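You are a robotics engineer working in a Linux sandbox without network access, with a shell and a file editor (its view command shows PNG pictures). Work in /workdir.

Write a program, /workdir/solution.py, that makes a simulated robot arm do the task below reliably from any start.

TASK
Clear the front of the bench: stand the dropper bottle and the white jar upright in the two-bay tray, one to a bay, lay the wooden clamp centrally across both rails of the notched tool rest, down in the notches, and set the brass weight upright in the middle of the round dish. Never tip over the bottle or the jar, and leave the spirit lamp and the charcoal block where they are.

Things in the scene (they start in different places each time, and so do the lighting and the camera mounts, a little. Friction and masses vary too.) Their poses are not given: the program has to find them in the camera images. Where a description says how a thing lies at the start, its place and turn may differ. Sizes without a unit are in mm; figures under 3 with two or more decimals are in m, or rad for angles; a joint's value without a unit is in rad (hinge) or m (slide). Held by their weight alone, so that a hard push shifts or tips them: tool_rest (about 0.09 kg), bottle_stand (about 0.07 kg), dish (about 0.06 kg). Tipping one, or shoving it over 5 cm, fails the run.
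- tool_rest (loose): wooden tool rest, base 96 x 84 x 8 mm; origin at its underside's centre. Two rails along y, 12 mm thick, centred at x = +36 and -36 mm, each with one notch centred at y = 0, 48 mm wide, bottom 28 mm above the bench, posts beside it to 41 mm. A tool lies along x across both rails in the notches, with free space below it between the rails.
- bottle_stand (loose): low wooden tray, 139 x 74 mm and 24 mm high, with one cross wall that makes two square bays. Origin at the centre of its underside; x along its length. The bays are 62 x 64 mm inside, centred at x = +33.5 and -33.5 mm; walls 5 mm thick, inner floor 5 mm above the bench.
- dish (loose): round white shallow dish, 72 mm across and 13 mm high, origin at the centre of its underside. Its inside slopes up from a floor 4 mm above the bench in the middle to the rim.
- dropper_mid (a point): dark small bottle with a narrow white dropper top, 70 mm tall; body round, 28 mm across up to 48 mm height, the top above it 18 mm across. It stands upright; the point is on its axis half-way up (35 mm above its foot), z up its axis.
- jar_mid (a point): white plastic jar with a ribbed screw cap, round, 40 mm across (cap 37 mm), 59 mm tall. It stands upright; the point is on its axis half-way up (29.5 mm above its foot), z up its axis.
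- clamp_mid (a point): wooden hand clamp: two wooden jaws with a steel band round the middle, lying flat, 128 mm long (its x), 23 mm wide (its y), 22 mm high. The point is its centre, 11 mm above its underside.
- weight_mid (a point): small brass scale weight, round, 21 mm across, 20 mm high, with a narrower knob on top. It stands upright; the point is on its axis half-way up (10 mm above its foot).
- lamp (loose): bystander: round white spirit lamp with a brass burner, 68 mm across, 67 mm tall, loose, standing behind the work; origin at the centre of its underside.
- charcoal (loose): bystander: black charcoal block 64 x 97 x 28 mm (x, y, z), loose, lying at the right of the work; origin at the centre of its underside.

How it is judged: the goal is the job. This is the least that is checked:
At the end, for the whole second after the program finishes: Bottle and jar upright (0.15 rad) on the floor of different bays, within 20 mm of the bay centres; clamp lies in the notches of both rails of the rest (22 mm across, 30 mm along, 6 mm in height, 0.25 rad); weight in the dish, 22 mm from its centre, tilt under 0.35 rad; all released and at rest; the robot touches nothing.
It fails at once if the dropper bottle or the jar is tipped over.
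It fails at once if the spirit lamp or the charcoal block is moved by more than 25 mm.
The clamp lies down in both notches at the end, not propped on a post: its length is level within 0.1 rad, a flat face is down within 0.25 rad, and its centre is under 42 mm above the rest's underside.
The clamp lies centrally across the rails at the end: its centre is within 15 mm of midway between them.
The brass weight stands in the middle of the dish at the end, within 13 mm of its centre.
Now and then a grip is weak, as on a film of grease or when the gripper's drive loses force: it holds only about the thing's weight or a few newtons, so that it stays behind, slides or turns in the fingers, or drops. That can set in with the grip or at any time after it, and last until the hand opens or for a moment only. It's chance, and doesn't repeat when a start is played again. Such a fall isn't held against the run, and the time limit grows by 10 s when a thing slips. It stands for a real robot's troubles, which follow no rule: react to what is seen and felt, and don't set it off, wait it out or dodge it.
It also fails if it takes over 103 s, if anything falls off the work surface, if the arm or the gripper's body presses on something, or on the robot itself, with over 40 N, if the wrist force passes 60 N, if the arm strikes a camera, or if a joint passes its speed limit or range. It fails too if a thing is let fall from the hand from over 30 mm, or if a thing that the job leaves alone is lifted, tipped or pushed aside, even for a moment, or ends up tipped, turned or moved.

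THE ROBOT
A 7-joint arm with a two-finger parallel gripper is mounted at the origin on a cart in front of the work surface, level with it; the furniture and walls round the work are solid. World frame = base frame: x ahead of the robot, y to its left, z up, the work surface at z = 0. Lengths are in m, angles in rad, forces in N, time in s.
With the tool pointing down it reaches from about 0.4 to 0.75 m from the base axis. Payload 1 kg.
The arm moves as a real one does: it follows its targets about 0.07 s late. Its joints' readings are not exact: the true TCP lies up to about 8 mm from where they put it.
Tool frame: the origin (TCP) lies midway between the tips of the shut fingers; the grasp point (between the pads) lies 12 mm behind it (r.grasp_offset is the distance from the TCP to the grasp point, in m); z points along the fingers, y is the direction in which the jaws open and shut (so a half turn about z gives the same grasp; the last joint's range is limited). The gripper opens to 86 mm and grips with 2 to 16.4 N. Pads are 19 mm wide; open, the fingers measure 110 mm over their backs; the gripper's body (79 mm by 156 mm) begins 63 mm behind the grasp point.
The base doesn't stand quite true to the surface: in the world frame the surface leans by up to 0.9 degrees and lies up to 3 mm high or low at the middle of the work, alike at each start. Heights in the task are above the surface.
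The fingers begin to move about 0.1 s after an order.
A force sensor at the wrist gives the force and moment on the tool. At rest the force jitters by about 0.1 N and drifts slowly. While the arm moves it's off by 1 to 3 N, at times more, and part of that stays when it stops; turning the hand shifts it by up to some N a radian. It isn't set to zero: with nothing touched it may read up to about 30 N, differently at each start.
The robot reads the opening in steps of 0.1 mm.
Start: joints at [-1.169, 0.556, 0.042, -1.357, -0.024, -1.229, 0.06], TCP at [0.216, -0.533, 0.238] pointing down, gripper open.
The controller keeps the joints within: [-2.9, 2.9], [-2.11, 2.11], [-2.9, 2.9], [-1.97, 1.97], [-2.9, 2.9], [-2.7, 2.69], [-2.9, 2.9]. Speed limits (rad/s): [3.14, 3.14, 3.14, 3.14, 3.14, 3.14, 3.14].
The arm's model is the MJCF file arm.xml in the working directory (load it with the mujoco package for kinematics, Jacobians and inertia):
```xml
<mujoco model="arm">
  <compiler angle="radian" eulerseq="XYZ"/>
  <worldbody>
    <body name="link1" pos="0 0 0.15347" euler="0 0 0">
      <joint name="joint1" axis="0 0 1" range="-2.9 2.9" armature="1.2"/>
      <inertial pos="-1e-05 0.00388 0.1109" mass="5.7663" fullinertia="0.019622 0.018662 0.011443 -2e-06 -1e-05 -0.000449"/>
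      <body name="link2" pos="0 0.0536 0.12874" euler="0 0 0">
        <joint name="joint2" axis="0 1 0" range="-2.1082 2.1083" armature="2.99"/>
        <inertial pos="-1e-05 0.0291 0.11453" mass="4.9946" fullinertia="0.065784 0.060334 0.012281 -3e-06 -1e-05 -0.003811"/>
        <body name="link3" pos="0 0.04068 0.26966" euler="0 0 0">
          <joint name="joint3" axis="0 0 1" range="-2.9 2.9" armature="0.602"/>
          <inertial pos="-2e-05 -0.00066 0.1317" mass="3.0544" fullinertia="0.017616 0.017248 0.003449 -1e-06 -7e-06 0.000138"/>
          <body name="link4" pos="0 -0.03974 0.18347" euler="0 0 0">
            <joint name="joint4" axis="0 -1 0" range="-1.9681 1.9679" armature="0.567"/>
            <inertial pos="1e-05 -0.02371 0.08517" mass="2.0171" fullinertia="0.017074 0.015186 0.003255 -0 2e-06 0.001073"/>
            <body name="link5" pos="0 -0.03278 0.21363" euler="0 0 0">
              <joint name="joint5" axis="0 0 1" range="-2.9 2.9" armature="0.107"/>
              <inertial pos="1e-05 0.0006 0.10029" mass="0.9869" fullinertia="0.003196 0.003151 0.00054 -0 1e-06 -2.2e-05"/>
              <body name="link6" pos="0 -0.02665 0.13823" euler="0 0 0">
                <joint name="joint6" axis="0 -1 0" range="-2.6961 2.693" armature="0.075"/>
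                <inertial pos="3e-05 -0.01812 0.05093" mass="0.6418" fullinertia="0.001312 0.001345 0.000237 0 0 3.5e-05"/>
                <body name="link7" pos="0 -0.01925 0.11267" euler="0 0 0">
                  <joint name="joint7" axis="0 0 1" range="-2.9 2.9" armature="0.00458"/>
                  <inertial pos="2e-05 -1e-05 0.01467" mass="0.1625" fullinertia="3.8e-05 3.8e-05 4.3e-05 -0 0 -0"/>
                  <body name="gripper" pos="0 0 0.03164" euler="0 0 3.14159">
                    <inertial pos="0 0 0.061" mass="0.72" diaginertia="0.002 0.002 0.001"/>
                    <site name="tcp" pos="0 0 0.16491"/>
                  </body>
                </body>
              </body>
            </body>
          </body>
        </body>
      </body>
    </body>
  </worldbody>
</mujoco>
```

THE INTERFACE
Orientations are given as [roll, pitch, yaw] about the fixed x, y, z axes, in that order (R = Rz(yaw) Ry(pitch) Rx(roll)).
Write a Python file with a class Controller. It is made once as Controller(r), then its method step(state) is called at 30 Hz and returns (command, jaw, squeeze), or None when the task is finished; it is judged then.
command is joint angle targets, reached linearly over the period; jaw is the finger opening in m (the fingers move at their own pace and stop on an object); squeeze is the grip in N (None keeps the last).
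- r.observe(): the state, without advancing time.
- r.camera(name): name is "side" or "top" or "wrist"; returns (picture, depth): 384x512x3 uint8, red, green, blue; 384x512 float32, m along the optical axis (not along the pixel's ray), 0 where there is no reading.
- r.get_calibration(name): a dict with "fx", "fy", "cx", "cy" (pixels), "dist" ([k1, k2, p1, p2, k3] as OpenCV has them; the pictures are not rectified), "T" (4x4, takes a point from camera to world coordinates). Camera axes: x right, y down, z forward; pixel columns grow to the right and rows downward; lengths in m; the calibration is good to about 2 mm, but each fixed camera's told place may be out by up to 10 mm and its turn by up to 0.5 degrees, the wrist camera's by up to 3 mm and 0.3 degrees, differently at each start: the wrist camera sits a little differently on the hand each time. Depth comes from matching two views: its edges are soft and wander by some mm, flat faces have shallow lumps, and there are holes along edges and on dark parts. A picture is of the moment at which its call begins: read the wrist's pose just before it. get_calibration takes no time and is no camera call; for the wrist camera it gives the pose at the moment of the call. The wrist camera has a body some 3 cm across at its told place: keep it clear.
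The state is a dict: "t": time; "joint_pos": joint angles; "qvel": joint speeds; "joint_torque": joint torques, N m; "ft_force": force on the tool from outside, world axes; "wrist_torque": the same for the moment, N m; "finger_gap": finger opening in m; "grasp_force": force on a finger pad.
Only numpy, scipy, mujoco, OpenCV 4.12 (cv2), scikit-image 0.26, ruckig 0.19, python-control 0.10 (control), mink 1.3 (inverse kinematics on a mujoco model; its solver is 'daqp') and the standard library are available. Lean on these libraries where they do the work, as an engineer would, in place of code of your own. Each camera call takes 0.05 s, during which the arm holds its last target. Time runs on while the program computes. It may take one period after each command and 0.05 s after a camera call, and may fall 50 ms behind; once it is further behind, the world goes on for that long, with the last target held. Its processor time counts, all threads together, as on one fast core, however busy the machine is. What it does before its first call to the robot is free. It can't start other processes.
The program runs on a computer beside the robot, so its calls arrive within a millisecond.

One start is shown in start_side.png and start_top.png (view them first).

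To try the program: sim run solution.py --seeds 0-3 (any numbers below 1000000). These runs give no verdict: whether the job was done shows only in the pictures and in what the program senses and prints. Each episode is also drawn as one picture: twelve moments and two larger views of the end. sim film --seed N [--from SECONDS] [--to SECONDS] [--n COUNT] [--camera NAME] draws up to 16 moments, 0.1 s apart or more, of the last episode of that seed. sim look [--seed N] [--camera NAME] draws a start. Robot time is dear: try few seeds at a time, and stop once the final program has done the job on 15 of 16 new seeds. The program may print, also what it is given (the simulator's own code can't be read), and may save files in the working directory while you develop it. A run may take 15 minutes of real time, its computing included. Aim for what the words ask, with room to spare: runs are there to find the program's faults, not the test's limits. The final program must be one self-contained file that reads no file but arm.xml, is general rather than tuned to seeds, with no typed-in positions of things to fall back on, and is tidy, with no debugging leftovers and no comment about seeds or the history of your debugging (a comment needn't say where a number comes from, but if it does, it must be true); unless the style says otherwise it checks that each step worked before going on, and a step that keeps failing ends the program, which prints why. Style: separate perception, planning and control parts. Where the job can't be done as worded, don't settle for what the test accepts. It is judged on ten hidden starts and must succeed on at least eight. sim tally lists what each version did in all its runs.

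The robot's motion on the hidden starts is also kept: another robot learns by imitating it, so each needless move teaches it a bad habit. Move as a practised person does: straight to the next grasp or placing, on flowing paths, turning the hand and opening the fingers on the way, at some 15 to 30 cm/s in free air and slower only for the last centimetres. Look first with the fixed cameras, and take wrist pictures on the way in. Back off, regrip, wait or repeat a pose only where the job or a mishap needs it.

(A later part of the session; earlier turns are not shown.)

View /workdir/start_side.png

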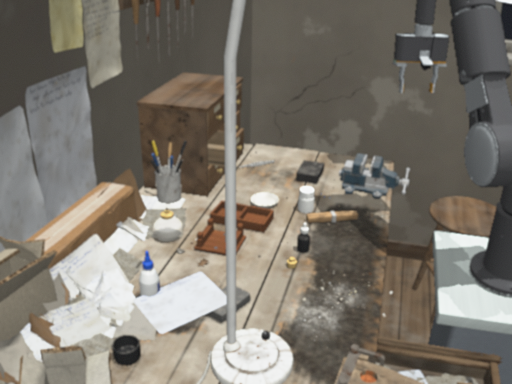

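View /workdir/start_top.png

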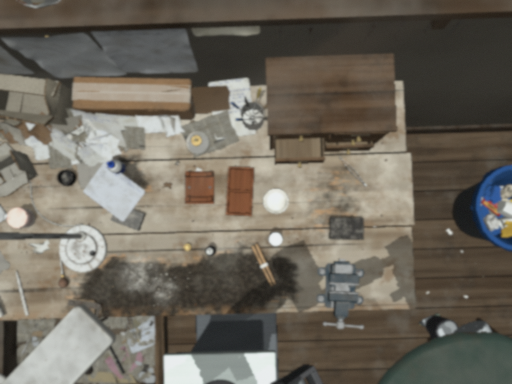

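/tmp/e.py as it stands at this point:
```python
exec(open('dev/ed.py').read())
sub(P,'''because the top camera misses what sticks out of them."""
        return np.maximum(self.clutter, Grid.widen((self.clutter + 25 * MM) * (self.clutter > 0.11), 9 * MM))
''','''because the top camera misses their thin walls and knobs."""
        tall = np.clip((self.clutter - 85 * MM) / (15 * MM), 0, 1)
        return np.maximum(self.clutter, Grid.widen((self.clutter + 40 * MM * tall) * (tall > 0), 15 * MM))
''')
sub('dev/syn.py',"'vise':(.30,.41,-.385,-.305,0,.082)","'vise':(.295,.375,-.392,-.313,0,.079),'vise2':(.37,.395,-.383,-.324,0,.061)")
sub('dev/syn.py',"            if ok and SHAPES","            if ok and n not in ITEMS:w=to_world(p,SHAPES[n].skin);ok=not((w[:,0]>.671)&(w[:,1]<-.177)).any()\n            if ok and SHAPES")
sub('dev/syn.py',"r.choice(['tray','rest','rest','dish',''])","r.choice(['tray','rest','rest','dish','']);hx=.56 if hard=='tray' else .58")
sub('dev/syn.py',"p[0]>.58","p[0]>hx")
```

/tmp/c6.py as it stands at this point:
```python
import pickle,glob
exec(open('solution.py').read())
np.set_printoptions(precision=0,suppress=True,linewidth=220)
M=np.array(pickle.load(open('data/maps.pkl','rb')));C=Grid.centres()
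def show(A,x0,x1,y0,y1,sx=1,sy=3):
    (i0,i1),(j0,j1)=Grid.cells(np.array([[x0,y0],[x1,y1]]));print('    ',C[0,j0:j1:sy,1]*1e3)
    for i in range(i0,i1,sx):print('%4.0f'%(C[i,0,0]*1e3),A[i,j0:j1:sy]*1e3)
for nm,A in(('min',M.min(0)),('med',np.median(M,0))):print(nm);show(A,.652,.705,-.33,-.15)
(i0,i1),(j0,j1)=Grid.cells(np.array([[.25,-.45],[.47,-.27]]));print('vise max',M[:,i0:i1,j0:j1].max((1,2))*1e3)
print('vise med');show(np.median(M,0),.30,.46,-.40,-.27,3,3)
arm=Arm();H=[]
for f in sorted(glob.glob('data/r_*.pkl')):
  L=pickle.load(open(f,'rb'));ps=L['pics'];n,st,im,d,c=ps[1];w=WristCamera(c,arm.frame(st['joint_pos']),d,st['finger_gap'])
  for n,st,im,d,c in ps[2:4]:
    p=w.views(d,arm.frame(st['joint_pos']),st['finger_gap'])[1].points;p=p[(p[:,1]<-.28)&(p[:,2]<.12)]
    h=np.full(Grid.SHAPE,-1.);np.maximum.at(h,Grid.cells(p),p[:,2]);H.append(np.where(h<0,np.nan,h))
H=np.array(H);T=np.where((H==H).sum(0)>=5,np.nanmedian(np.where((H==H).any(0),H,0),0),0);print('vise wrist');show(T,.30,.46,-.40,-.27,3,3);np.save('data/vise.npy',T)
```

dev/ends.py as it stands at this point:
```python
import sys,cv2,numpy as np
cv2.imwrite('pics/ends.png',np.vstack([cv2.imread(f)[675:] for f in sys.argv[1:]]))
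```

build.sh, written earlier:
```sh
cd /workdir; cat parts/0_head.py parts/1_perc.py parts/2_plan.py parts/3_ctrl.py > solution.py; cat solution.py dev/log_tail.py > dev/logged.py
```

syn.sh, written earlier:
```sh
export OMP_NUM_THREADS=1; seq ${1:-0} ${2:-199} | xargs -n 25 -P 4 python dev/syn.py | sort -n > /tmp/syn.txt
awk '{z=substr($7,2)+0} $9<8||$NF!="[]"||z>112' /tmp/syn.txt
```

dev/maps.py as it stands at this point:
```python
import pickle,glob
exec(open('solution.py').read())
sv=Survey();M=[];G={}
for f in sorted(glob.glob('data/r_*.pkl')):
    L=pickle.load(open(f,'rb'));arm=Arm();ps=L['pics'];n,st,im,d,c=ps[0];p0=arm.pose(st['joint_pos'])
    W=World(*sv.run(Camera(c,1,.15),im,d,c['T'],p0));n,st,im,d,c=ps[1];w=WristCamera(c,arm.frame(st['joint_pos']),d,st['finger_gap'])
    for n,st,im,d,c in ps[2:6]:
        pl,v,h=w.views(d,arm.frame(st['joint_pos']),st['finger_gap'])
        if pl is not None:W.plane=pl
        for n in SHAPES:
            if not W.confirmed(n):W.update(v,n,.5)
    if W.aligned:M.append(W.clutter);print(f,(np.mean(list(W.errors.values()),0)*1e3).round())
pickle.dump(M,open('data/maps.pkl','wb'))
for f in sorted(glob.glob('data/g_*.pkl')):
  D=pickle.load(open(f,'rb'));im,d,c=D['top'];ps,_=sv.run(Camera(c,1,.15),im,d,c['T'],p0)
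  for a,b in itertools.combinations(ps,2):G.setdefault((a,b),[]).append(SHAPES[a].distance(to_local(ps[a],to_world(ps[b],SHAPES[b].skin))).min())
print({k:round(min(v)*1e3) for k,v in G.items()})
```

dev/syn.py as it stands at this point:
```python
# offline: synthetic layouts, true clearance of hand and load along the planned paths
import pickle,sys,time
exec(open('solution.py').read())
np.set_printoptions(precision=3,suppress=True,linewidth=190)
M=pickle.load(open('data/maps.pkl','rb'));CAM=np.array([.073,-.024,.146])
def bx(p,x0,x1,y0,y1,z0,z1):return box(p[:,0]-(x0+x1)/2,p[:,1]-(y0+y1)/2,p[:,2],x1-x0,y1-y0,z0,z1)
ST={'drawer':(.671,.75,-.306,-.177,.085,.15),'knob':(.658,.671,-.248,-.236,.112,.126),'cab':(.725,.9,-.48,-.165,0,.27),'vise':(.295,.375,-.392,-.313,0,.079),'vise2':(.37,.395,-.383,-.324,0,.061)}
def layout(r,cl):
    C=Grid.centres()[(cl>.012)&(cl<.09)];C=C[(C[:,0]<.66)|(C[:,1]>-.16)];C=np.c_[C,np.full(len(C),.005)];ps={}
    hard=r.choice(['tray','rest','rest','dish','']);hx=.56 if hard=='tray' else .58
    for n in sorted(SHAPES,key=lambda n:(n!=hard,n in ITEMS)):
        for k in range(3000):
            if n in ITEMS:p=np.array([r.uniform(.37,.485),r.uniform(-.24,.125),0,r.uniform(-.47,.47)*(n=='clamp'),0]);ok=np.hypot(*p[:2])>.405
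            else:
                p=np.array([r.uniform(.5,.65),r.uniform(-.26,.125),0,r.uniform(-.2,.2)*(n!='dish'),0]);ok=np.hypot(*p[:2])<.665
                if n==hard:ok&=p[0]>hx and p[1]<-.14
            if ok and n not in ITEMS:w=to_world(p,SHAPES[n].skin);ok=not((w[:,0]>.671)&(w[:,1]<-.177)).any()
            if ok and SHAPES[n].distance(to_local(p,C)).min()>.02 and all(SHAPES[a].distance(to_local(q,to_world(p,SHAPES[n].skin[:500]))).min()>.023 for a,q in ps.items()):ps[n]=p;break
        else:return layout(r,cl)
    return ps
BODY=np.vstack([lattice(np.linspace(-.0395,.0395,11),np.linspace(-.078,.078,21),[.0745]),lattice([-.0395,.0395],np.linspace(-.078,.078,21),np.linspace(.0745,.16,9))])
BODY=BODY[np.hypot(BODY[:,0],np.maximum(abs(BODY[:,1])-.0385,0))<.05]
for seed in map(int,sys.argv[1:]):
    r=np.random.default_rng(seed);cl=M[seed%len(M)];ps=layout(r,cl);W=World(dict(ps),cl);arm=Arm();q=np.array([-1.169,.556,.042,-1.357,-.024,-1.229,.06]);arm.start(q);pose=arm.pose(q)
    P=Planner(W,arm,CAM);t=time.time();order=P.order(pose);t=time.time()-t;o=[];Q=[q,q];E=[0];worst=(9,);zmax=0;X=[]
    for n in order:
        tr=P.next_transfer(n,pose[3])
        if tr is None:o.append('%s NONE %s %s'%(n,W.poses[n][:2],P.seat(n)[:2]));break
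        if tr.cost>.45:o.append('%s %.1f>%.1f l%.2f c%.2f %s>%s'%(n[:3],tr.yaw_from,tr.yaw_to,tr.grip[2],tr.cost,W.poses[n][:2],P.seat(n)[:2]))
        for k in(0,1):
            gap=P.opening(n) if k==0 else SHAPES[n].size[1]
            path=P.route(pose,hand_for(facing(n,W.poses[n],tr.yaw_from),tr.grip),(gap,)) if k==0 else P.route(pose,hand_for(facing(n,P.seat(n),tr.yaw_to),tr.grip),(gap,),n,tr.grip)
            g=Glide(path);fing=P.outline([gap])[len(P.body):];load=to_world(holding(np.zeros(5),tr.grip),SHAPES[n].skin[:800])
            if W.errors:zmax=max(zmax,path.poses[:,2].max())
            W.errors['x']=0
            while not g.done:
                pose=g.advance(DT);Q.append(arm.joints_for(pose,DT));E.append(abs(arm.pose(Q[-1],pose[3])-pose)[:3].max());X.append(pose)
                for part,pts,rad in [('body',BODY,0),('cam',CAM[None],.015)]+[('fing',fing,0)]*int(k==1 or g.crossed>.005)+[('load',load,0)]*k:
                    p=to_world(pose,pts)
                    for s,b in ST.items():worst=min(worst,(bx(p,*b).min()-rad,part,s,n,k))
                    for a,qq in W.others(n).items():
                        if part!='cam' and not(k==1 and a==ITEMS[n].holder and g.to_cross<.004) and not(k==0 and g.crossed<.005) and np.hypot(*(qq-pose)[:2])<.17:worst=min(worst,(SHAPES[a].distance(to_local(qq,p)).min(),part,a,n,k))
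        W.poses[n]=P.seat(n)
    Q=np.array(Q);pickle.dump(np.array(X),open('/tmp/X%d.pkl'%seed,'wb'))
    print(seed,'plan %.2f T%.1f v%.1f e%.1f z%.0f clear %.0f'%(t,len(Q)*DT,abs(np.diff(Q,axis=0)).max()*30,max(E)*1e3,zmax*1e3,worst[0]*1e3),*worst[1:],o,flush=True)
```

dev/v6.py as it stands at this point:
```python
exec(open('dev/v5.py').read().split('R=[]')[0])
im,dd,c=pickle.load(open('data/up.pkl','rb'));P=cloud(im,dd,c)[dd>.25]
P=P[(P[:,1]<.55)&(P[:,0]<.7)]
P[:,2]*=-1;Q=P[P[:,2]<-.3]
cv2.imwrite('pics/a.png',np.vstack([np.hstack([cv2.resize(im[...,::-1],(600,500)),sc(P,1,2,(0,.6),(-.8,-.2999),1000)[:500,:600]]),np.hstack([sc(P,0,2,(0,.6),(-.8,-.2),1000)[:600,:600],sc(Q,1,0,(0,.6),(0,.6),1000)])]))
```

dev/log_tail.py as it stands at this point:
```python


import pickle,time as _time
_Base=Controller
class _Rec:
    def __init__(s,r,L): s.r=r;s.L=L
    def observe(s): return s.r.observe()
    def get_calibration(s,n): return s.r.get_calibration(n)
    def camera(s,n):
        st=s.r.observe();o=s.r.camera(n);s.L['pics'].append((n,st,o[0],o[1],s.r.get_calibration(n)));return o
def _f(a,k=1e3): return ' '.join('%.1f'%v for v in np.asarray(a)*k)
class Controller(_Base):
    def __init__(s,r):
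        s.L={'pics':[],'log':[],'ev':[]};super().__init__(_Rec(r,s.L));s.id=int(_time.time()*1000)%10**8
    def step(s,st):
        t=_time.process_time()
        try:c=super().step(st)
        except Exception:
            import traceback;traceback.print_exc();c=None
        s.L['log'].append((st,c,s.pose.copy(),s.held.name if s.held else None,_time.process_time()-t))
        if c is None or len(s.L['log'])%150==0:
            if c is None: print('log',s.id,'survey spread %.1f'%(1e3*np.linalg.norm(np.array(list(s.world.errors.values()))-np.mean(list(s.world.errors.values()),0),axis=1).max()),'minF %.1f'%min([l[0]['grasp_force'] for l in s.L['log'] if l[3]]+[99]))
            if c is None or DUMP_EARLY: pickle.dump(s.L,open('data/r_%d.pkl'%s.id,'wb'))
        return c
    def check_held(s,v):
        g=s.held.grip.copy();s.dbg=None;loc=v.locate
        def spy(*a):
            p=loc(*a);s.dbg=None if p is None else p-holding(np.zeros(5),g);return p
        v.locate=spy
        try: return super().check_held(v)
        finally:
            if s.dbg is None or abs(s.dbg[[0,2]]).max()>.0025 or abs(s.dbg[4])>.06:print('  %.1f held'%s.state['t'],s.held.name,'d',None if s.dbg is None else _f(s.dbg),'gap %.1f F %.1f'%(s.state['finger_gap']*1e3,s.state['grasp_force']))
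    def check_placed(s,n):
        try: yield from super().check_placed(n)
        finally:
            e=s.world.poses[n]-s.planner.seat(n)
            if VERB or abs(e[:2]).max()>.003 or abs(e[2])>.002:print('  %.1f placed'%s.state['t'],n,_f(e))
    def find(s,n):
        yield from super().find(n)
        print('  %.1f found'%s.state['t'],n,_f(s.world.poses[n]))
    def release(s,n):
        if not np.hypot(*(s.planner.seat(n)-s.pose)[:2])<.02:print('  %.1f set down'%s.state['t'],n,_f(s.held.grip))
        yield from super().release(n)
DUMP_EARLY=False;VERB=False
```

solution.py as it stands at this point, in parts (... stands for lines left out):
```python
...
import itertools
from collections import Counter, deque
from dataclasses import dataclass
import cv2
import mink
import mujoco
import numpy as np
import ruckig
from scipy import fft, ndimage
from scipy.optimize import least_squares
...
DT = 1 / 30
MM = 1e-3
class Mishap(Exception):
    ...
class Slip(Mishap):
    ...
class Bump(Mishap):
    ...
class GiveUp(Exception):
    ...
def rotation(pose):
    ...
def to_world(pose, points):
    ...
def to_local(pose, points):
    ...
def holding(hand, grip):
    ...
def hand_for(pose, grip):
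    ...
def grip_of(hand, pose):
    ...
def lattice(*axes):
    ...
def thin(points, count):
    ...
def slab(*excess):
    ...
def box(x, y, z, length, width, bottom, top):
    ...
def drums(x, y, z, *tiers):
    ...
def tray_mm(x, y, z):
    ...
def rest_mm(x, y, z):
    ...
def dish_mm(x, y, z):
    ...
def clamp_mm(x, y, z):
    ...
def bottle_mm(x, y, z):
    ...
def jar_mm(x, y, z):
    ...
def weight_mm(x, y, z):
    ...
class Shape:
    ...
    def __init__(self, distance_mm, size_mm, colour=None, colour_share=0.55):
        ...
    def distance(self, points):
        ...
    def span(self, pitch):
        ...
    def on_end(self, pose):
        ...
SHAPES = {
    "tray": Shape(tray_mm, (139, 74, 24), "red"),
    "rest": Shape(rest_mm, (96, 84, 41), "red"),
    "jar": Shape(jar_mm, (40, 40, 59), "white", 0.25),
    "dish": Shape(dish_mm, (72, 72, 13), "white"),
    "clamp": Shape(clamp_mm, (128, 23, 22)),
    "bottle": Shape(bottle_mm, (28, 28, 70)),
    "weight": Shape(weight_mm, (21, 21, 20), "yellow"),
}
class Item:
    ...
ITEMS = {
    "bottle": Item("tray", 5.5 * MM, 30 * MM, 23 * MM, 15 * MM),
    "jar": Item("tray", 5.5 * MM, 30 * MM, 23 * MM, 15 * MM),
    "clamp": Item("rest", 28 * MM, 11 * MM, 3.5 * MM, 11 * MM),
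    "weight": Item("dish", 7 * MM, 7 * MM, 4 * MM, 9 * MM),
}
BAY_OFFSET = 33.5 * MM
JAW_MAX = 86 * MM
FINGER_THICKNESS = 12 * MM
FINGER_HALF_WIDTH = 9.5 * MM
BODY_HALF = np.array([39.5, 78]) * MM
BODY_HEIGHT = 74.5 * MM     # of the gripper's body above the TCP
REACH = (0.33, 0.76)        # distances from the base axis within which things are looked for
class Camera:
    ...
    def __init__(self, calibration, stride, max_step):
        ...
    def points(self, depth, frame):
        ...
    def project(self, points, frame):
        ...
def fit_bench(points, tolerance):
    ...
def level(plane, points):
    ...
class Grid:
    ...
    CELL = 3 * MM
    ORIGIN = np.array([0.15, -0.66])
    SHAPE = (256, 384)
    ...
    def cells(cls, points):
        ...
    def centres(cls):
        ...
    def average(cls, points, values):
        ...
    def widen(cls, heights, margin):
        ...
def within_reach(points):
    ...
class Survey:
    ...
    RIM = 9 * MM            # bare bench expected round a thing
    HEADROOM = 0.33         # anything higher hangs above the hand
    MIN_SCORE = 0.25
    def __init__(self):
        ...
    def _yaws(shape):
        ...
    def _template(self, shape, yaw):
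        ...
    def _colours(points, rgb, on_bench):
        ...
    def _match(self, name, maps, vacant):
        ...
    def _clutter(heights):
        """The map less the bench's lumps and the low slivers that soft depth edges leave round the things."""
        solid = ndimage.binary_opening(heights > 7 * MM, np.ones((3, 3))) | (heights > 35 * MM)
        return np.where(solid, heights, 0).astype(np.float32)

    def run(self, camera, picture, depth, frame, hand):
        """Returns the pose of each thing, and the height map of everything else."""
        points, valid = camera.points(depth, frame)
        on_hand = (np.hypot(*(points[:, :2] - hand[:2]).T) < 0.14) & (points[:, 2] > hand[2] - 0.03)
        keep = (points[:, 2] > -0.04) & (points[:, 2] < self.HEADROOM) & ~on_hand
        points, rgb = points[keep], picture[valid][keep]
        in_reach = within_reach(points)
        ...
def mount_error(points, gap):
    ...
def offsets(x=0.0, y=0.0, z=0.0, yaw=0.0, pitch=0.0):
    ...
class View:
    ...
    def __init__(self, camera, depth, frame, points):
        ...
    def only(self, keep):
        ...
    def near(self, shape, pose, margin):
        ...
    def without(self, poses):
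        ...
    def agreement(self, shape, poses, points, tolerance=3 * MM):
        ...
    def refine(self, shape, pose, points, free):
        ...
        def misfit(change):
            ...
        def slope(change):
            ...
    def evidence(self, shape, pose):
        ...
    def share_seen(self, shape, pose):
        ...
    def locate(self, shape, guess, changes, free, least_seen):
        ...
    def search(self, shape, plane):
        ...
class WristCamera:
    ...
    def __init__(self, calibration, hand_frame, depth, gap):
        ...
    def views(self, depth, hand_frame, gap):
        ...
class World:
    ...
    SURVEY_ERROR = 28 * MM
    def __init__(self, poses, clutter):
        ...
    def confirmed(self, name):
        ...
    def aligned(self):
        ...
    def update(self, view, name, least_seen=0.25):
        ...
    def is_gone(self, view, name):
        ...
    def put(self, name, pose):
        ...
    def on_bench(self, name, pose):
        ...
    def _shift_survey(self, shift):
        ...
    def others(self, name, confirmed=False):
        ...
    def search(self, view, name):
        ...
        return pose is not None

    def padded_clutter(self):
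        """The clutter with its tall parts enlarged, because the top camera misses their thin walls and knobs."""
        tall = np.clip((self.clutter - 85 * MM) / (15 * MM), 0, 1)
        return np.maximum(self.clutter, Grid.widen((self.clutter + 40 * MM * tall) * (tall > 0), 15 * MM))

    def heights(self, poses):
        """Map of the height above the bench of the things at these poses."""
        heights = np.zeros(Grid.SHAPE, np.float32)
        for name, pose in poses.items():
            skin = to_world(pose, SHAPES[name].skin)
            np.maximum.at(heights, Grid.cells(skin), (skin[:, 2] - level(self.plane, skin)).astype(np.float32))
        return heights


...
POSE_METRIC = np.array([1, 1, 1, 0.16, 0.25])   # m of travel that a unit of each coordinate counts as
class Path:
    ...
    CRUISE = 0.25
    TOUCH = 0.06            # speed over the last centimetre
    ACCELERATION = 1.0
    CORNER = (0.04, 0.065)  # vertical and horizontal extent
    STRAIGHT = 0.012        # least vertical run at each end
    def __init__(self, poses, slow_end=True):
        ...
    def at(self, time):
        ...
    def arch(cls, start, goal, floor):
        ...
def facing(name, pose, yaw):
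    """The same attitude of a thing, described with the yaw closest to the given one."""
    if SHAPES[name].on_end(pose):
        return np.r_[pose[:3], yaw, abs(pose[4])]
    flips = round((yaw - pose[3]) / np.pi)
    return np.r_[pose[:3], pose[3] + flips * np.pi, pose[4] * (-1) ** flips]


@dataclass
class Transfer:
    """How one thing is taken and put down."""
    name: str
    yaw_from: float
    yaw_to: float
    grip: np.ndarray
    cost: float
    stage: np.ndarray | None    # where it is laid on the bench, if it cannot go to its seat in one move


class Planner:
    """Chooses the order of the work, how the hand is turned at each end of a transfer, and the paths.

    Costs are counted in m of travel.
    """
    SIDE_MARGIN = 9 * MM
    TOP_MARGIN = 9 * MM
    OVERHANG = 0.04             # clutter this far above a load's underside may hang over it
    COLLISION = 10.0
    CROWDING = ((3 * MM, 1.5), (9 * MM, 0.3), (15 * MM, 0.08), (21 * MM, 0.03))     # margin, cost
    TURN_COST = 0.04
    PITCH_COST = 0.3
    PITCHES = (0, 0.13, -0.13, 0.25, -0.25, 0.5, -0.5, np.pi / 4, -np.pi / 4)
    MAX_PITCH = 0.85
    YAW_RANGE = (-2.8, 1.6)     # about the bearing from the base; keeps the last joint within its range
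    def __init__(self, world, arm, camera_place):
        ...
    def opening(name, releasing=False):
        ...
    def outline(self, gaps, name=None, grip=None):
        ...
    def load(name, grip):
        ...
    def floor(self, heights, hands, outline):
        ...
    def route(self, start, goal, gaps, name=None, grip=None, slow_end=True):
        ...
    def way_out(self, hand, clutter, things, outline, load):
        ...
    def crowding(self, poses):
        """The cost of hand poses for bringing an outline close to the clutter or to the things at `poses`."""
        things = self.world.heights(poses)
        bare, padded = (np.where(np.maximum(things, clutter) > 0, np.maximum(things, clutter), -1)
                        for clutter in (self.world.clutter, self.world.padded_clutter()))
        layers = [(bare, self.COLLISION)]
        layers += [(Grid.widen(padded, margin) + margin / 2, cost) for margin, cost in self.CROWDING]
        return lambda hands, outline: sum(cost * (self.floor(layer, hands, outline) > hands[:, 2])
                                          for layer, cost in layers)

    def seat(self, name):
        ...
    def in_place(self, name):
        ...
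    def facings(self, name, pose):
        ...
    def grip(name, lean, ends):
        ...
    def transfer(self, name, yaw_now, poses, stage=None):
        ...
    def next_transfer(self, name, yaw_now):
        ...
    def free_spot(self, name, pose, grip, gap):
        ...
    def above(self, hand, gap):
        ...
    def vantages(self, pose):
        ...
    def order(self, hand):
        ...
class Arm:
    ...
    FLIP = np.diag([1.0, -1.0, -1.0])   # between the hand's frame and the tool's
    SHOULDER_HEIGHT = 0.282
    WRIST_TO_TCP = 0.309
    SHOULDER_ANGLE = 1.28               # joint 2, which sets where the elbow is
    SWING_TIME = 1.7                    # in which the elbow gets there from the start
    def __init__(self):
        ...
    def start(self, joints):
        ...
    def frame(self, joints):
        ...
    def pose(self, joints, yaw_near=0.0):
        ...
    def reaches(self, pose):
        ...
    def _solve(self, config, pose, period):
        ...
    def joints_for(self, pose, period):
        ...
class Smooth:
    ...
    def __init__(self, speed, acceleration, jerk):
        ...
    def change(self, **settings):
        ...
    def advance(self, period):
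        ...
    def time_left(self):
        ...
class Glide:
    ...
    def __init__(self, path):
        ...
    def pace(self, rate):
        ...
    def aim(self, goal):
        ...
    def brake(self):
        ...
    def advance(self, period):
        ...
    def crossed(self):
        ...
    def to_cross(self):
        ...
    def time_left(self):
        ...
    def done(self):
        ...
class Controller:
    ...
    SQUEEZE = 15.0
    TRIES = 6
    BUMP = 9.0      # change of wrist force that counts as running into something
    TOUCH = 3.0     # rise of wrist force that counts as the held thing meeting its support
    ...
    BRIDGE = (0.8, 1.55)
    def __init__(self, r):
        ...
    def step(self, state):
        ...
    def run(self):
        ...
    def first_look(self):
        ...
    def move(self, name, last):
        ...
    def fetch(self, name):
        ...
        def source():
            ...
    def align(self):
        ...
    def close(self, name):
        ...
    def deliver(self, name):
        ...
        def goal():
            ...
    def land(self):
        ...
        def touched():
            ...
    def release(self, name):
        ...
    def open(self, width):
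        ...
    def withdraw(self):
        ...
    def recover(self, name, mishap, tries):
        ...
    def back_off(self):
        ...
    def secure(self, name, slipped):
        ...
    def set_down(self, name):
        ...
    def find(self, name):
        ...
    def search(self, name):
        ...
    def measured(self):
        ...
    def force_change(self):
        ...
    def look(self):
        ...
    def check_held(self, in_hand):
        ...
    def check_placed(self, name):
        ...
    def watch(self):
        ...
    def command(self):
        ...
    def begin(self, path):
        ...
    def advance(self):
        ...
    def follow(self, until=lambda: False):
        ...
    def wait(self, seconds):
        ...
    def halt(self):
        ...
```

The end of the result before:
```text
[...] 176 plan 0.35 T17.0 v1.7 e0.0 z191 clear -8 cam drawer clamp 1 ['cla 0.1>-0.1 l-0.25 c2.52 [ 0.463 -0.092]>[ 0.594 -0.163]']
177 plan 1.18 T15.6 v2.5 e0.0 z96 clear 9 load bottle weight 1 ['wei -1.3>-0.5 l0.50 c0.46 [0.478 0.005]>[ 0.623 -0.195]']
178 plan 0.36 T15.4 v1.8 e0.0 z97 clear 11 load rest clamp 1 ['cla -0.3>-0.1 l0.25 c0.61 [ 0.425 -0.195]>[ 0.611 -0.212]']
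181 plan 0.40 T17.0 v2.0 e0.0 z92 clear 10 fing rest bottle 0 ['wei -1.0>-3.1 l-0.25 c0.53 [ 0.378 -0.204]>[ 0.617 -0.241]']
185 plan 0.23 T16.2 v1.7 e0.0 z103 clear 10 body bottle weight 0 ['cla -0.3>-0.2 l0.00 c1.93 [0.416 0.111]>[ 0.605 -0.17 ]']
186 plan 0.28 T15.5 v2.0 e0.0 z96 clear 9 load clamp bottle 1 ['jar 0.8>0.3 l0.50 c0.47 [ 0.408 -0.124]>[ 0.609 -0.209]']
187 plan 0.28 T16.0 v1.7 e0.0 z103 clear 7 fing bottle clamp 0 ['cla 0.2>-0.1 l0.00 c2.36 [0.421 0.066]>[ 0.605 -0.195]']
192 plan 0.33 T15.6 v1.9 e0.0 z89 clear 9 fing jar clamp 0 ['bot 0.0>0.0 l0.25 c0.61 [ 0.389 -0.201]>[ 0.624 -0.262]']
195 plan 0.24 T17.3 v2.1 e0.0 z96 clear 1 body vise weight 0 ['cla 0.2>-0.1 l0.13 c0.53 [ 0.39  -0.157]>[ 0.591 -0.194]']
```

```bash
cd /workdir && cat > /tmp/e.py <<'E'
exec(open('dev/ed.py').read())
s=open(P).read();i=s.index('        """The clutter with its tall parts enlarged');j=s.index("    def heights(self, poses):")
open(P,'w').write(s[:i]+'''        """The clutter made wider, because the top camera rounds off its edges and misses its knobs."""
        return Grid.widen(self.clutter, 9 * MM)

'''+s[j:])
sub(P,'''        """The map less the bench's lumps and the low slivers that soft depth edges leave round the things."""
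        solid = ndimage.binary_opening(heights > 7 * MM, np.ones((3, 3))) | (heights > 35 * MM)
        return np.where(solid, heights, 0).astype(np.float32)
''','''        """The map less the bench's lumps and the low slivers that soft depth edges leave round the things.

        A broad, raised face may be the floor of an open drawer, whose walls are too thin for the camera to
        show. It is made higher, out to its edge.
        """
        heights = heights.astype(np.float32)
        raised = heights > 35 * MM
        broad = ndimage.grey_opening(heights, 7)
        walls = Grid.widen((broad + 55 * MM) * (broad > 80 * MM), 24 * MM) * raised
        return np.maximum(heights, walls) * (ndimage.binary_opening(heights > 7 * MM, np.ones((3, 3))) | raised)
''')
s=open(L).read();i=s.index("        things = self.world.heights(poses)\n        bare, padded");j=s.index("        return lambda hands, outline: sum(")
open(L,'w').write(s[:i]+'''        things = self.world.heights(poses)
        bare, padded = (np.maximum(things, clutter) for clutter in (self.world.clutter, self.world.padded_clutter()))
        layers = [(bare, 0, self.COLLISION), (bare, 3 * MM, 1.5)] + [(padded, *step) for step in self.CROWDING]
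        layers = [(Grid.widen(np.where(heights > 0, heights, -1), margin) + margin / 2, cost)
                  for heights, margin, cost in layers]
'''+s[j:])
sub(L,"((3 * MM, 1.5), (9 * MM, 0.3)","((3 * MM, 0.7), (9 * MM, 0.3)")
E
python /tmp/e.py; sh dev/build.sh; OMP_NUM_THREADS=1 python dev/maps.py >/dev/null; python /tmp/c6.py 2>&1 | sed -n '1,16p;21,34p;41p'; sh dev/syn.sh
```

```text
min
     [-330. -321. -312. -303. -294. -285. -276. -267. -258. -249. -240. -231. -222. -213. -204. -195. -186. -177. -168. -159.]
 651 [0. 0. 0. 0. 0. 0. 0. 0. 0. 0. 0. 0. 0. 0. 0. 0. 0. 0. 0. 0.]
 654 [0. 0. 0. 0. 0. 0. 0. 0. 0. 0. 0. 0. 0. 0. 0. 0. 0. 0. 0. 0.]
 657 [0. 0. 0. 0. 0. 0. 0. 0. 0. 0. 0. 0. 0. 0. 0. 0. 0. 0. 0. 0.]
 660 [0. 0. 0. 0. 0. 0. 0. 0. 0. 0. 0. 0. 0. 0. 0. 0. 0. 0. 0. 0.]
 663 [0. 0. 0. 0. 0. 0. 0. 0. 0. 0. 0. 0. 0. 0. 0. 0. 0. 0. 0. 0.]
 666 [0. 0. 0. 0. 0. 0. 0. 0. 0. 0. 0. 0. 0. 0. 0. 0. 0. 0. 0. 0.]
 669 [0. 0. 0. 0. 0. 0. 0. 0. 0. 0. 0. 0. 0. 0. 0. 0. 0. 0. 0. 0.]
 672 [  0.   0.   0.   0.   0.   0.   0.   0.  17.   0.  10.   0.   0.  10.   8.  26. 146.   0.   0.   0.]
 675 [  0.   0.   0.   0.  19.  13.   0.   0. 147.   8. 147. 147.  27. 147. 147. 147. 146.   0.   0.   0.]
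 678 [  0.   0.   0.   0. 146. 146.  10.  23. 147. 147. 147. 147.  25.  17. 147. 147. 146.   0.   0.   0.]
 681 [  0.   0.   0.   0. 146. 146.  24. 147. 147. 147. 147.   0.  11.   0. 147. 147. 146.   0.   0.   0.]
 684 [  0.   0.   0.   8. 146. 147.  31. 147. 147. 148. 148.   0.   0.   0. 147. 147. 146.   0.   0.   0.]
 687 [  0.   0.   0.  26. 147. 147.  32. 147. 148. 148. 148. 148. 148. 147. 147. 147. 146.   0.   0.   0.]
 690 [  0.   0.   0.   0. 147. 147. 147. 147. 148. 148. 148. 148. 148. 148. 147. 147. 146.   0.   0.   0.]
med
     [-330. -321. -312. -303. -294. -285. -276. -267. -258. -249. -240. -231. -222. -213. -204. -195. -186. -177. -168. -159.]
 651 [0. 0. 0. 0. 0. 0. 0. 0. 0. 0. 0. 0. 0. 0. 0. 0. 0. 0. 0. 0.]
 654 [0. 0. 0. 0. 0. 0. 0. 0. 0. 0. 0. 0. 0. 0. 0. 0. 0. 0. 0. 0.]
 657 [0. 0. 0. 0. 0. 0. 0. 0. 0. 0. 0. 0. 0. 0. 0. 0. 0. 0. 0. 0.]
 660 [0. 0. 0. 0. 0. 0. 0. 0. 0. 0. 0. 0. 0. 0. 0. 0. 0. 0. 0. 0.]
 663 [0. 0. 0. 0. 0. 0. 0. 0. 0. 0. 0. 0. 0. 0. 0. 0. 0. 0. 0. 0.]
 666 [ 0.  0.  0.  0.  0.  0.  0.  0.  0.  9. 19.  0.  0.  0.  0.  0.  4.  0.  0.  0.]
 669 [  0.   0.   0.   7. 147. 148. 148. 149. 149. 149. 150.  24.  13.  18.  24.  24. 147.   0.   0.   0.]
 672 [  0.   0.   0.  88. 148. 149. 149. 149. 149. 150. 150. 150. 149. 150. 149. 149. 149.  15.   0.   0.]
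 675 [  0.   0.   0. 146. 148. 149. 149. 149. 150. 150. 150. 150. 150. 150. 149. 149. 149. 148.   0.   0.]
 678 [  0.   0.   4.  31. 149. 149. 149. 149. 150. 150. 150. 150. 150. 150. 149. 149. 149. 147.   0.   0.]
 681 [  0.   0.   6. 147. 149. 149. 149. 150. 150. 150. 150. 150. 150. 150. 149. 149. 149. 147.   0.   0.]
 684 [  0.   0.  15. 149. 149. 149. 149. 150. 150. 150. 150. 150. 150. 150. 149. 149. 149.  34.   0.   0.]
vise max [81. 84. 84. 81. 82. 81. 81. 83. 82. 83. 84. 82. 83. 80. 81. 83. 83. 83. 82. 83. 81. 82. 81. 82. 82. 81.]
1 plan 0.30 T16.7 v2.2 e0.0 z169 clear 11 load tray jar 1 ['cla -0.4>-0.0 l0.13 c1.24 [ 0.402 -0.191]>[ 0.618 -0.143]']
22 plan 0.60 T16.5 v2.5 e0.0 z102 clear 9 fing bottle jar 0 ['jar 1.0>-0.8 l0.50 c0.46 [ 0.462 -0.034]>[ 0.67  -0.114]']
23 plan 0.83 T15.9 v1.9 e0.0 z123 clear 7 body knob bottle 1 ['bot 0.0>0.0 l0.25 c1.31 [ 0.428 -0.199]>[ 0.629 -0.216]']
25 plan 0.28 T16.9 v2.2 e0.0 z116 clear 10 fing bottle clamp 0 ['cla -0.3>-0.1 l0.13 c2.71 [ 0.404 -0.093]>[ 0.618 -0.213]']
34 plan 0.30 T16.3 v1.6 e0.0 z100 clear 13 fing bottle weight 0 ['jar -1.6>-3.1 l-0.25 c0.55 [ 0.389 -0.225]>[ 0.621 -0.251]']
36 plan 0.28 T15.8 v1.9 e0.0 z161 clear 10 body bottle clamp 0 ['cla -0.4>0.0 l0.13 c2.85 [ 0.407 -0.177]>[ 0.619 -0.151]']
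37 plan 0.45 T15.1 v1.8 e0.0 z101 clear 9 fing jar clamp 0 ['jar -1.0>-0.3 l0.50 c0.51 [ 0.448 -0.009]>[ 0.624 -0.213]']
51 plan 0.34 T17.0 v2.0 e0.0 z96 clear 10 load rest clamp 1 ['cla 0.2>-3.0 l-0.50 c0.69 [0.406 0.073]>[ 0.618 -0.177]']
59 plan 0.46 T14.9 v2.0 e0.0 z92 clear 3 fing rest clamp 0 ['cla 0.4>0.0 l-0.25 c0.59 [ 0.428 -0.099]>[ 0.501 -0.17 ]', 'wei 0.8>0.0 l0.50 c0.52 [ 0.378 -0.208]>[ 0.624 -0.215]']
67 plan 0.88 T16.8 v2.4 e0.0 z84 clear 7 body clamp weight 0 ['wei -1.8>0.0 l0.50 c0.66 [ 0.445 -0.146]>[ 0.629 -0.196]']
75 plan 0.27 T15.6 v1.8 e0.0 z92 clear 2 body vise clamp 0 ['cla -0.0>0.1 l-0.13 c0.51 [ 0.383 -0.239]>[ 0.51  -0.086]']
79 plan 0.70 T17.5 v2.2 e0.0 z98 clear 9 body bottle weight 0 ['jar 1.0>0.0 l0.50 c0.58 [0.441 0.055]>[ 0.632 -0.258]']
82 plan 0.48 T15.9 v1.9 e0.0 z97 clear 12 fing bottle clamp 0 ['wei -1.0>-0.5 l0.25 c0.62 [ 0.403 -0.153]>[ 0.628 -0.176]']
84 plan 0.69 T17.2 v2.2 e0.0 z105 clear 8 body knob bottle 0 ['wei 0.8>0.0 l0.25 c1.42 [ 0.408 -0.23 ]>[ 0.628 -0.213]']
90 plan 0.39 T17.6 v1.7 e0.0 z237 clear 11 load clamp bottle 1 []
91 plan 0.42 T17.5 v2.2 e0.0 z97 clear 8 body bottle clamp 0 ['wei 1.6>0.0 l0.50 c0.51 [0.4   0.101]>[ 0.619 -0.234]']
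94 plan 0.35 T18.9 v2.0 e0.0 z236 clear 11 load bottle weight 1 ['jar -1.3>-1.3 l0.25 c0.68 [ 0.443 -0.035]>[ 0.666 -0.136]']
106 plan 0.33 T16.3 v2.1 e0.0 z94 clear 7 fing dish clamp 0 ['cla 0.4>0.2 l0.25 c0.62 [0.484 0.084]>[ 0.595 -0.234]']
108 plan 0.91 T15.7 v1.9 e0.0 z110 clear 10 body drawer bottle 0 ['jar -1.0>-0.3 l0.25 c1.32 [ 0.41  -0.159]>[ 0.628 -0.217]', 'cla 0.4>0.0 l0.00 c0.47 [ 0.457 -0.007]>[ 0.634 -0.09 ]']
110 plan 0.21 T16.7 v2.2 e0.0 z89 clear 11 load rest clamp 1 ['cla -2.8>-0.0 l0.25 c0.52 [ 0.395 -0.221]>[ 0.605 -0.222]']
111 plan 0.26 T15.0 v1.8 e0.0 z95 clear 10 load rest clamp 1 ['cla -0.4>0.1 l0.25 c0.63 [ 0.476 -0.148]>[ 0.615 -0.218]']
113 plan 0.27 T15.9 v1.8 e0.0 z142 clear 10 fing bottle jar 0 []
115 plan 0.28 T13.9 v1.9 e0.0 z86 clear 4 fing rest clamp 0 []
121 plan 0.30 T15.9 v1.8 e0.0 z95 clear 8 load bottle weight 1 ['cla -0.0>0.0 l0.25 c0.70 [0.441 0.089]>[ 0.608 -0.162]']
123 plan 0.37 T14.5 v1.6 e0.0 z90 clear 8 body vise clamp 0 ['cla -0.0>0.1 l-0.25 c0.61 [ 0.372 -0.228]>[0.532 0.025]']
125 plan 0.31 T16.8 v1.8 e0.0 z117 clear 9 body bottle weight 0 ['cla 0.3>-0.2 l0.13 c1.24 [0.4   0.117]>[ 0.618 -0.153]']
127 plan 0.24 T16.1 v1.8 e0.0 z91 clear 8 load jar clamp 1 ['cla -3.0>-0.2 l0.25 c0.77 [ 0.371 -0.21 ]>[ 0.622 -0.157]']
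129 plan 0.25 T16.0 v2.2 e0.0 z118 clear 11 load rest clamp 1 ['cla -0.2>-0.1 l0.00 c0.46 [0.407 0.034]>[ 0.589 -0.184]']
132 plan 0.28 T15.1 v2.2 e0.0 z100 clear 10 load rest clamp 1 ['cla 0.4>0.2 l0.25 c0.64 [ 0.454 -0.146]>[ 0.614 -0.181]']
137 plan 0.37 T17.5 v1.7 e0.0 z92 clear 10 load bottle clamp 1 ['cla -0.4>-2.9 l-0.25 c0.60 [ 0.38 -0.21]>[ 0.601 -0.153]']
140 plan 1.06 T16.9 v1.8 e0.0 z96 clear 12 fing bottle weight 0 ['wei -0.8>-0.3 l0.50 c0.48 [0.471 0.023]>[ 0.629 -0.202]']
141 plan 0.26 T17.6 v1.7 e0.0 z97 clear 9 fing bottle weight 1 ['cla 0.1>-3.0 l-0.13 c0.58 [ 0.392 -0.115]>[ 0.606 -0.208]']
145 plan 0.23 T14.1 v1.8 e0.0 z99 clear 10 load tray jar 1 ['cla -0.1>0.2 l0.25 c0.61 [ 0.402 -0.208]>[ 0.616 -0.158]']
147 plan 0.48 T17.0 v1.9 e0.0 z104 clear 7 load clamp weight 1 ['jar 0.3>0.0 l0.25 c0.66 [ 0.43  -0.086]>[ 0.62  -0.218]']
150 plan 0.55 T17.0 v2.0 e0.0 z95 clear 11 load rest clamp 1 ['wei -1.0>-3.1 l-0.25 c0.53 [ 0.418 -0.158]>[ 0.612 -0.249]', 'cla 0.3>-0.1 l0.25 c0.62 [ 0.456 -0.07 ]>[ 0.626 -0.144]']
152 plan 0.54 T16.0 v1.8 e0.0 z92 clear 8 fing tray weight 0 ['wei -0.5>0.0 l0.50 c0.79 [0.474 0.067]>[ 0.631 -0.186]']
156 plan 0.28 T17.8 v1.7 e0.0 z95 clear 11 load rest clamp 1 ['cla -2.9>-0.2 l0.25 c0.58 [ 0.388 -0.123]>[ 0.61  -0.176]']
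157 plan 0.38 T17.5 v2.0 e0.0 z100 clear 12 load clamp bottle 1 ['jar -1.0>-3.1 l-0.25 c0.61 [ 0.441 -0.158]>[ 0.623 -0.257]']
162 plan 0.24 T15.2 v2.1 e0.0 z93 clear 9 load jar bottle 1 ['cla -0.2>0.2 l0.25 c0.65 [ 0.46  -0.229]>[ 0.614 -0.159]']
163 plan 0.27 T18.4 v1.7 e0.0 z94 clear 9 load bottle weight 1 ['cla -0.1>-3.0 l-0.13 c0.46 [0.403 0.047]>[ 0.601 -0.195]']
165 plan 0.26 T18.5 v1.8 e0.0 z96 clear 9 load bottle clamp 1 ['cla 0.3>-3.0 l-0.13 c0.47 [0.432 0.107]>[ 0.601 -0.187]']
166 plan 0.23 T14.2 v1.6 e0.0 z96 clear 3 body vise clamp 0 ['cla -0.1>0.2 l-0.25 c0.62 [ 0.379 -0.238]>[ 0.522 -0.13 ]']
170 plan 0.45 T15.5 v2.2 e0.0 z99 clear 4 body vise clamp 0 ['cla -0.3>0.1 l0.00 c0.46 [ 0.382 -0.23 ]>[0.543 0.069]', 'wei 0.0>-0.3 l0.25 c0.60 [ 0.425 -0.138]>[ 0.622 -0.225]']
174 plan 0.19 T14.4 v1.8 e0.0 z87 clear 8 load jar weight 1 ['cla -0.3>-0.0 l0.25 c0.64 [ 0.392 -0.229]>[ 0.609 -0.229]']
176 plan 0.36 T15.4 v1.7 e0.0 z122 clear 3 fing tray clamp 0 ['cla 0.1>-0.1 l0.00 c3.77 [ 0.463 -0.092]>[ 0.594 -0.163]']
177 plan 0.45 T15.7 v2.5 e0.0 z96 clear 8 load bottle weight 1 ['wei -1.3>-0.3 l0.50 c0.50 [0.478 0.005]>[ 0.623 -0.195]']
181 plan 0.44 T16.8 v2.0 e0.0 z92 clear 10 fing rest bottle 0 ['wei -1.0>-3.1 l-0.25 c0.53 [ 0.378 -0.204]>[ 0.617 -0.241]']
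185 plan 0.25 T15.9 v1.7 e0.0 z93 clear 10 body bottle weight 0 ['cla -0.3>-0.2 l0.13 c0.50 [0.416 0.111]>[ 0.605 -0.17 ]']
187 plan 0.29 T15.7 v1.7 e0.0 z97 clear 7 fing bottle clamp 0 ['cla 0.2>-0.1 l0.13 c0.64 [0.421 0.066]>[ 0.605 -0.195]']
192 plan 0.36 T16.0 v1.9 e0.0 z111 clear 9 fing jar clamp 0 ['bot 0.0>0.0 l0.25 c0.61 [ 0.389 -0.201]>[ 0.624 -0.262]']
194 plan 0.20 T18.1 v1.8 e0.0 z95 clear 11 load tray jar 1 ['cla 0.3>-3.0 l-0.13 c0.46 [ 0.422 -0.092]>[ 0.595 -0.147]']
```

```bash
cd /workdir && cat > /tmp/c7.py <<'E'
import pickle,glob
exec(open('solution.py').read())
np.set_printoptions(precision=0,suppress=True,linewidth=220)
M=np.array(pickle.load(open('data/maps.pkl','rb')))
(i0,i1),(j0,j1)=Grid.cells(np.array([[.25,-.45],[.47,-.27]]));print(np.array([ndimage.grey_opening(m,7)[i0:i1,j0:j1].max() for m in M])*1e3)
(i0,i1),(j0,j1)=Grid.cells(np.array([[.68,-.29],[.69,-.19]]));print(np.array([np.median(m[i0:i1,j0:j1]) for m in M])*1e3-55)
I=np.full((1200,1700,3),255,np.uint8)
for k,sd in enumerate((111,121,3)):
    X=pickle.load(open('/tmp/X%d.pkl'%sd,'rb'));s=np.r_[0,np.cumsum(np.linalg.norm(np.diff(X[:,:2],axis=0),axis=1))]
    for a,z in zip(s,X[:,2]):cv2.circle(I,(int(a*800)+10,int(k*400+200-z*800)),1,(0,0,0),-1)
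    v=np.linalg.norm(np.diff(X[:,:3],axis=0),axis=1)*30
    cv2.polylines(I,[np.c_[np.arange(len(v))*3.5,k*400+390-v*500].astype(np.int32)],False,(0,0,255))
cv2.imwrite('pics/a.png',I)
E
python /tmp/c7.py
```

View /workdir/pics/a.png

```text
[77. 76. 76. 75. 77. 77. 77. 76. 75. 76. 78. 74. 74. 72. 77. 76. 76. 74. 75. 74. 77. 75. 75. 75. 77. 76.]
[ 98.  96.  96.  95.  98.  98.  93.  95.  94.  95.  94.  94.  95.  94.  93.  95.  95.  95.  94.  95.  98.  94.  95.  94.  92. 101.]
```

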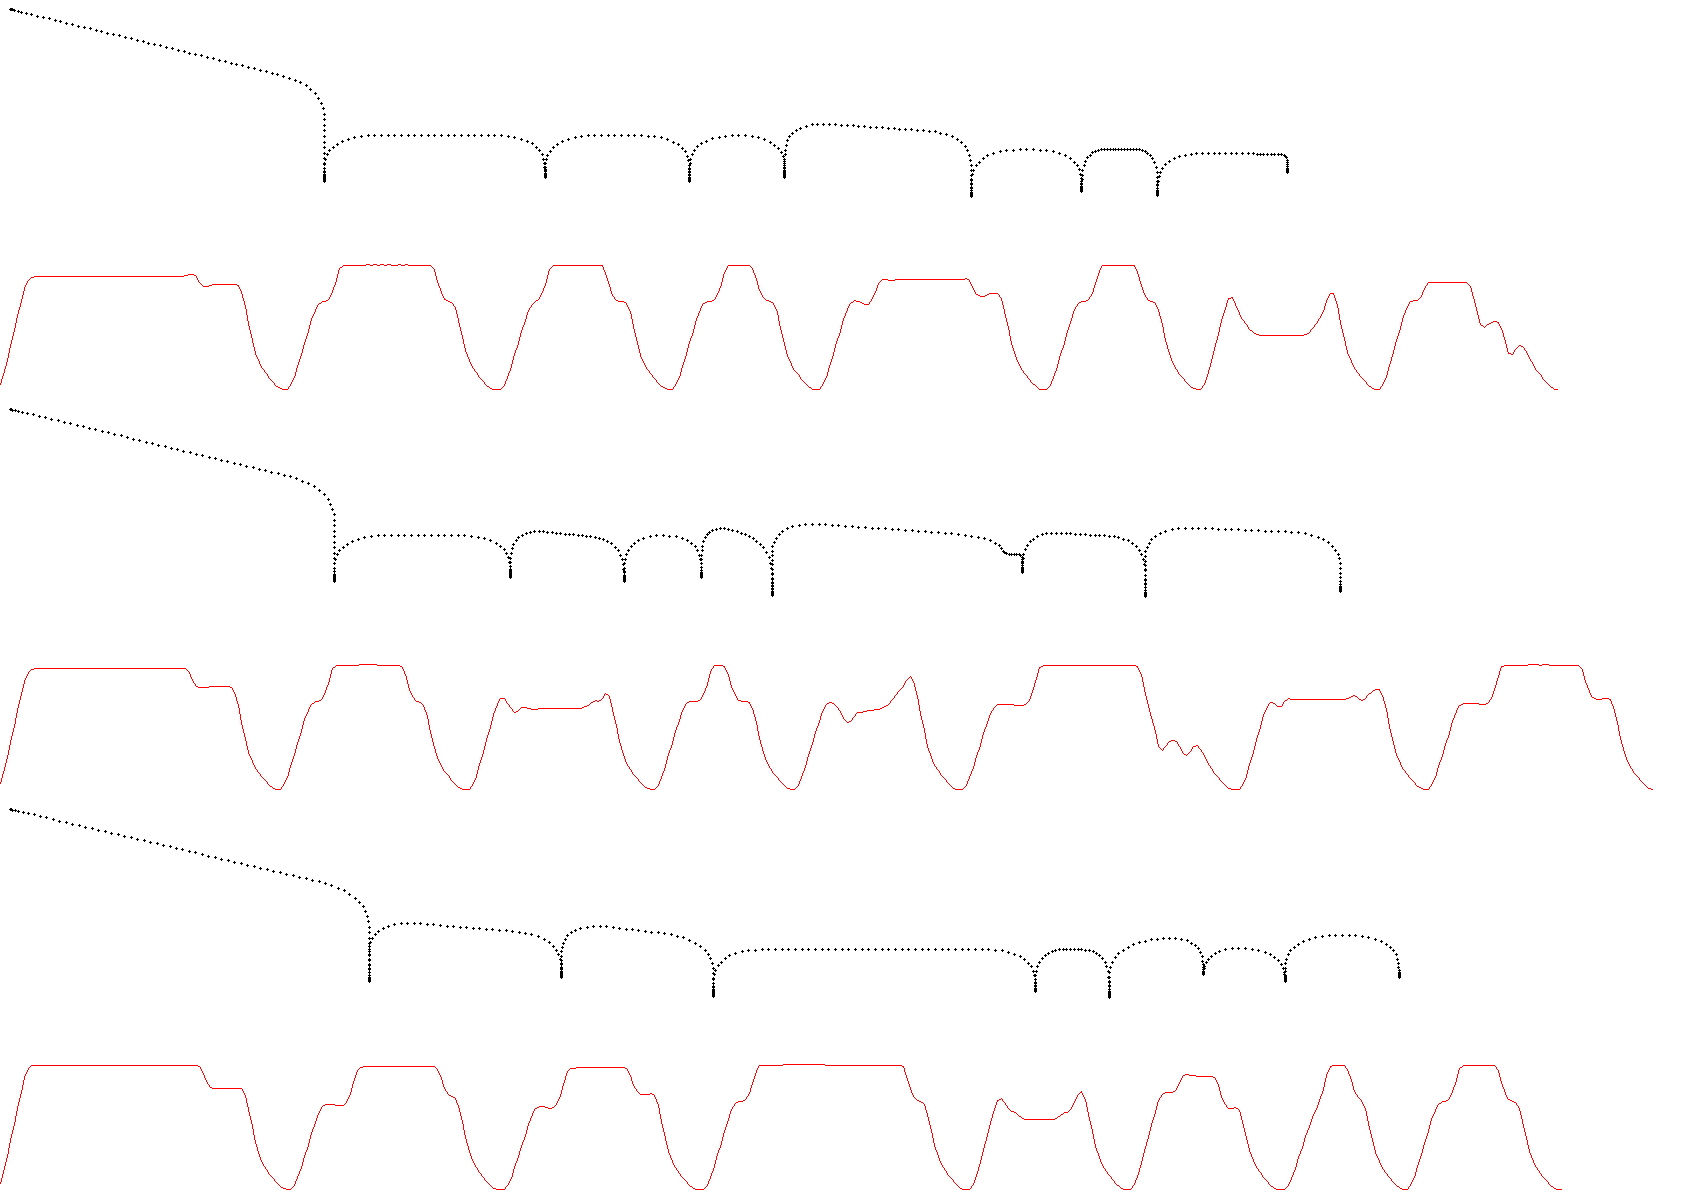

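```bash
cd /workdir && sed -i 's/(broad > 80 \* MM)/(broad > 85 * MM)/' parts/1_perc.py && sh dev/build.sh && sed -i 's/DUMP_EARLY=False;VERB=False/DUMP_EARLY=False;VERB=True/' dev/log_tail.py && sh dev/build.sh && sim run dev/logged.py --seeds 109-110 | tee /tmp/o.txt; python dev/ends.py $(grep -o '/workdir/pics/film[^ ]*png' /tmp/o.txt); python dev/clear.py $(grep -o 'log [0-9]*' /tmp/o.txt | sed 's/log \(.*\)/data\/r_\1.pkl/')
```

View /workdir/pics/ends.png

```text
seed 109: ran (21.64 s, 0.41 s of it while the program computed)
  peaks (forces smoothed over 0.04 s; joint_speed as a share of its limit): {'wrist_N': 5.99, 'joint_speed': 0.54}
  printed:
      6.6 placed clamp -0.1 -0.5 -1.3 -3132.5 -2.3
      11.8 placed weight 0.1 -0.6 -0.1 -522.4 0.0
      15.7 placed bottle -0.1 -0.2 -0.3 -525.6 0.0
      19.6 placed jar 0.0 -0.5 0.5 -520.3 0.0
      20.2 placed jar -0.4 -0.6 0.5 -521.5 0.0
    Done: all four things were seen in their places.
    log 16612568 survey spread 4.3 minF 15.0
seed 110: ran (19.12 s, 0.35 s of it while the program computed)
  peaks (forces smoothed over 0.04 s; joint_speed as a share of its limit): {'wrist_N': 3.48, 'joint_speed': 0.56}
  printed:
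      5.4 placed bottle -0.7 -0.3 -0.1 -1646.7 0.0
      9.6 placed weight 0.9 0.0 -0.1 -522.4 0.0
      13.5 placed clamp 0.1 0.9 -1.5 -52.7 -18.8
      17.0 placed jar 0.6 0.0 0.6 -70.1 0.0
      17.7 placed jar 0.5 1.0 0.6 -80.1 0.0
    Done: all four things were seen in their places.
    log 16612442 survey spread 4.2 minF 15.0
seed 109 drawn, picture: /workdir/pics/film_63_109.png
seed 110 drawn, picture: /workdir/pics/film_63_110.png
2 run
data/r_16612568.pkl cam 101@19.7 body 35@6.5 lamp 54@8.2 pole 95@14.8
data/r_16612442.pkl cam 25@5.3 body 25@4.5 lamp 53@2.2 pole 95@6.4
```

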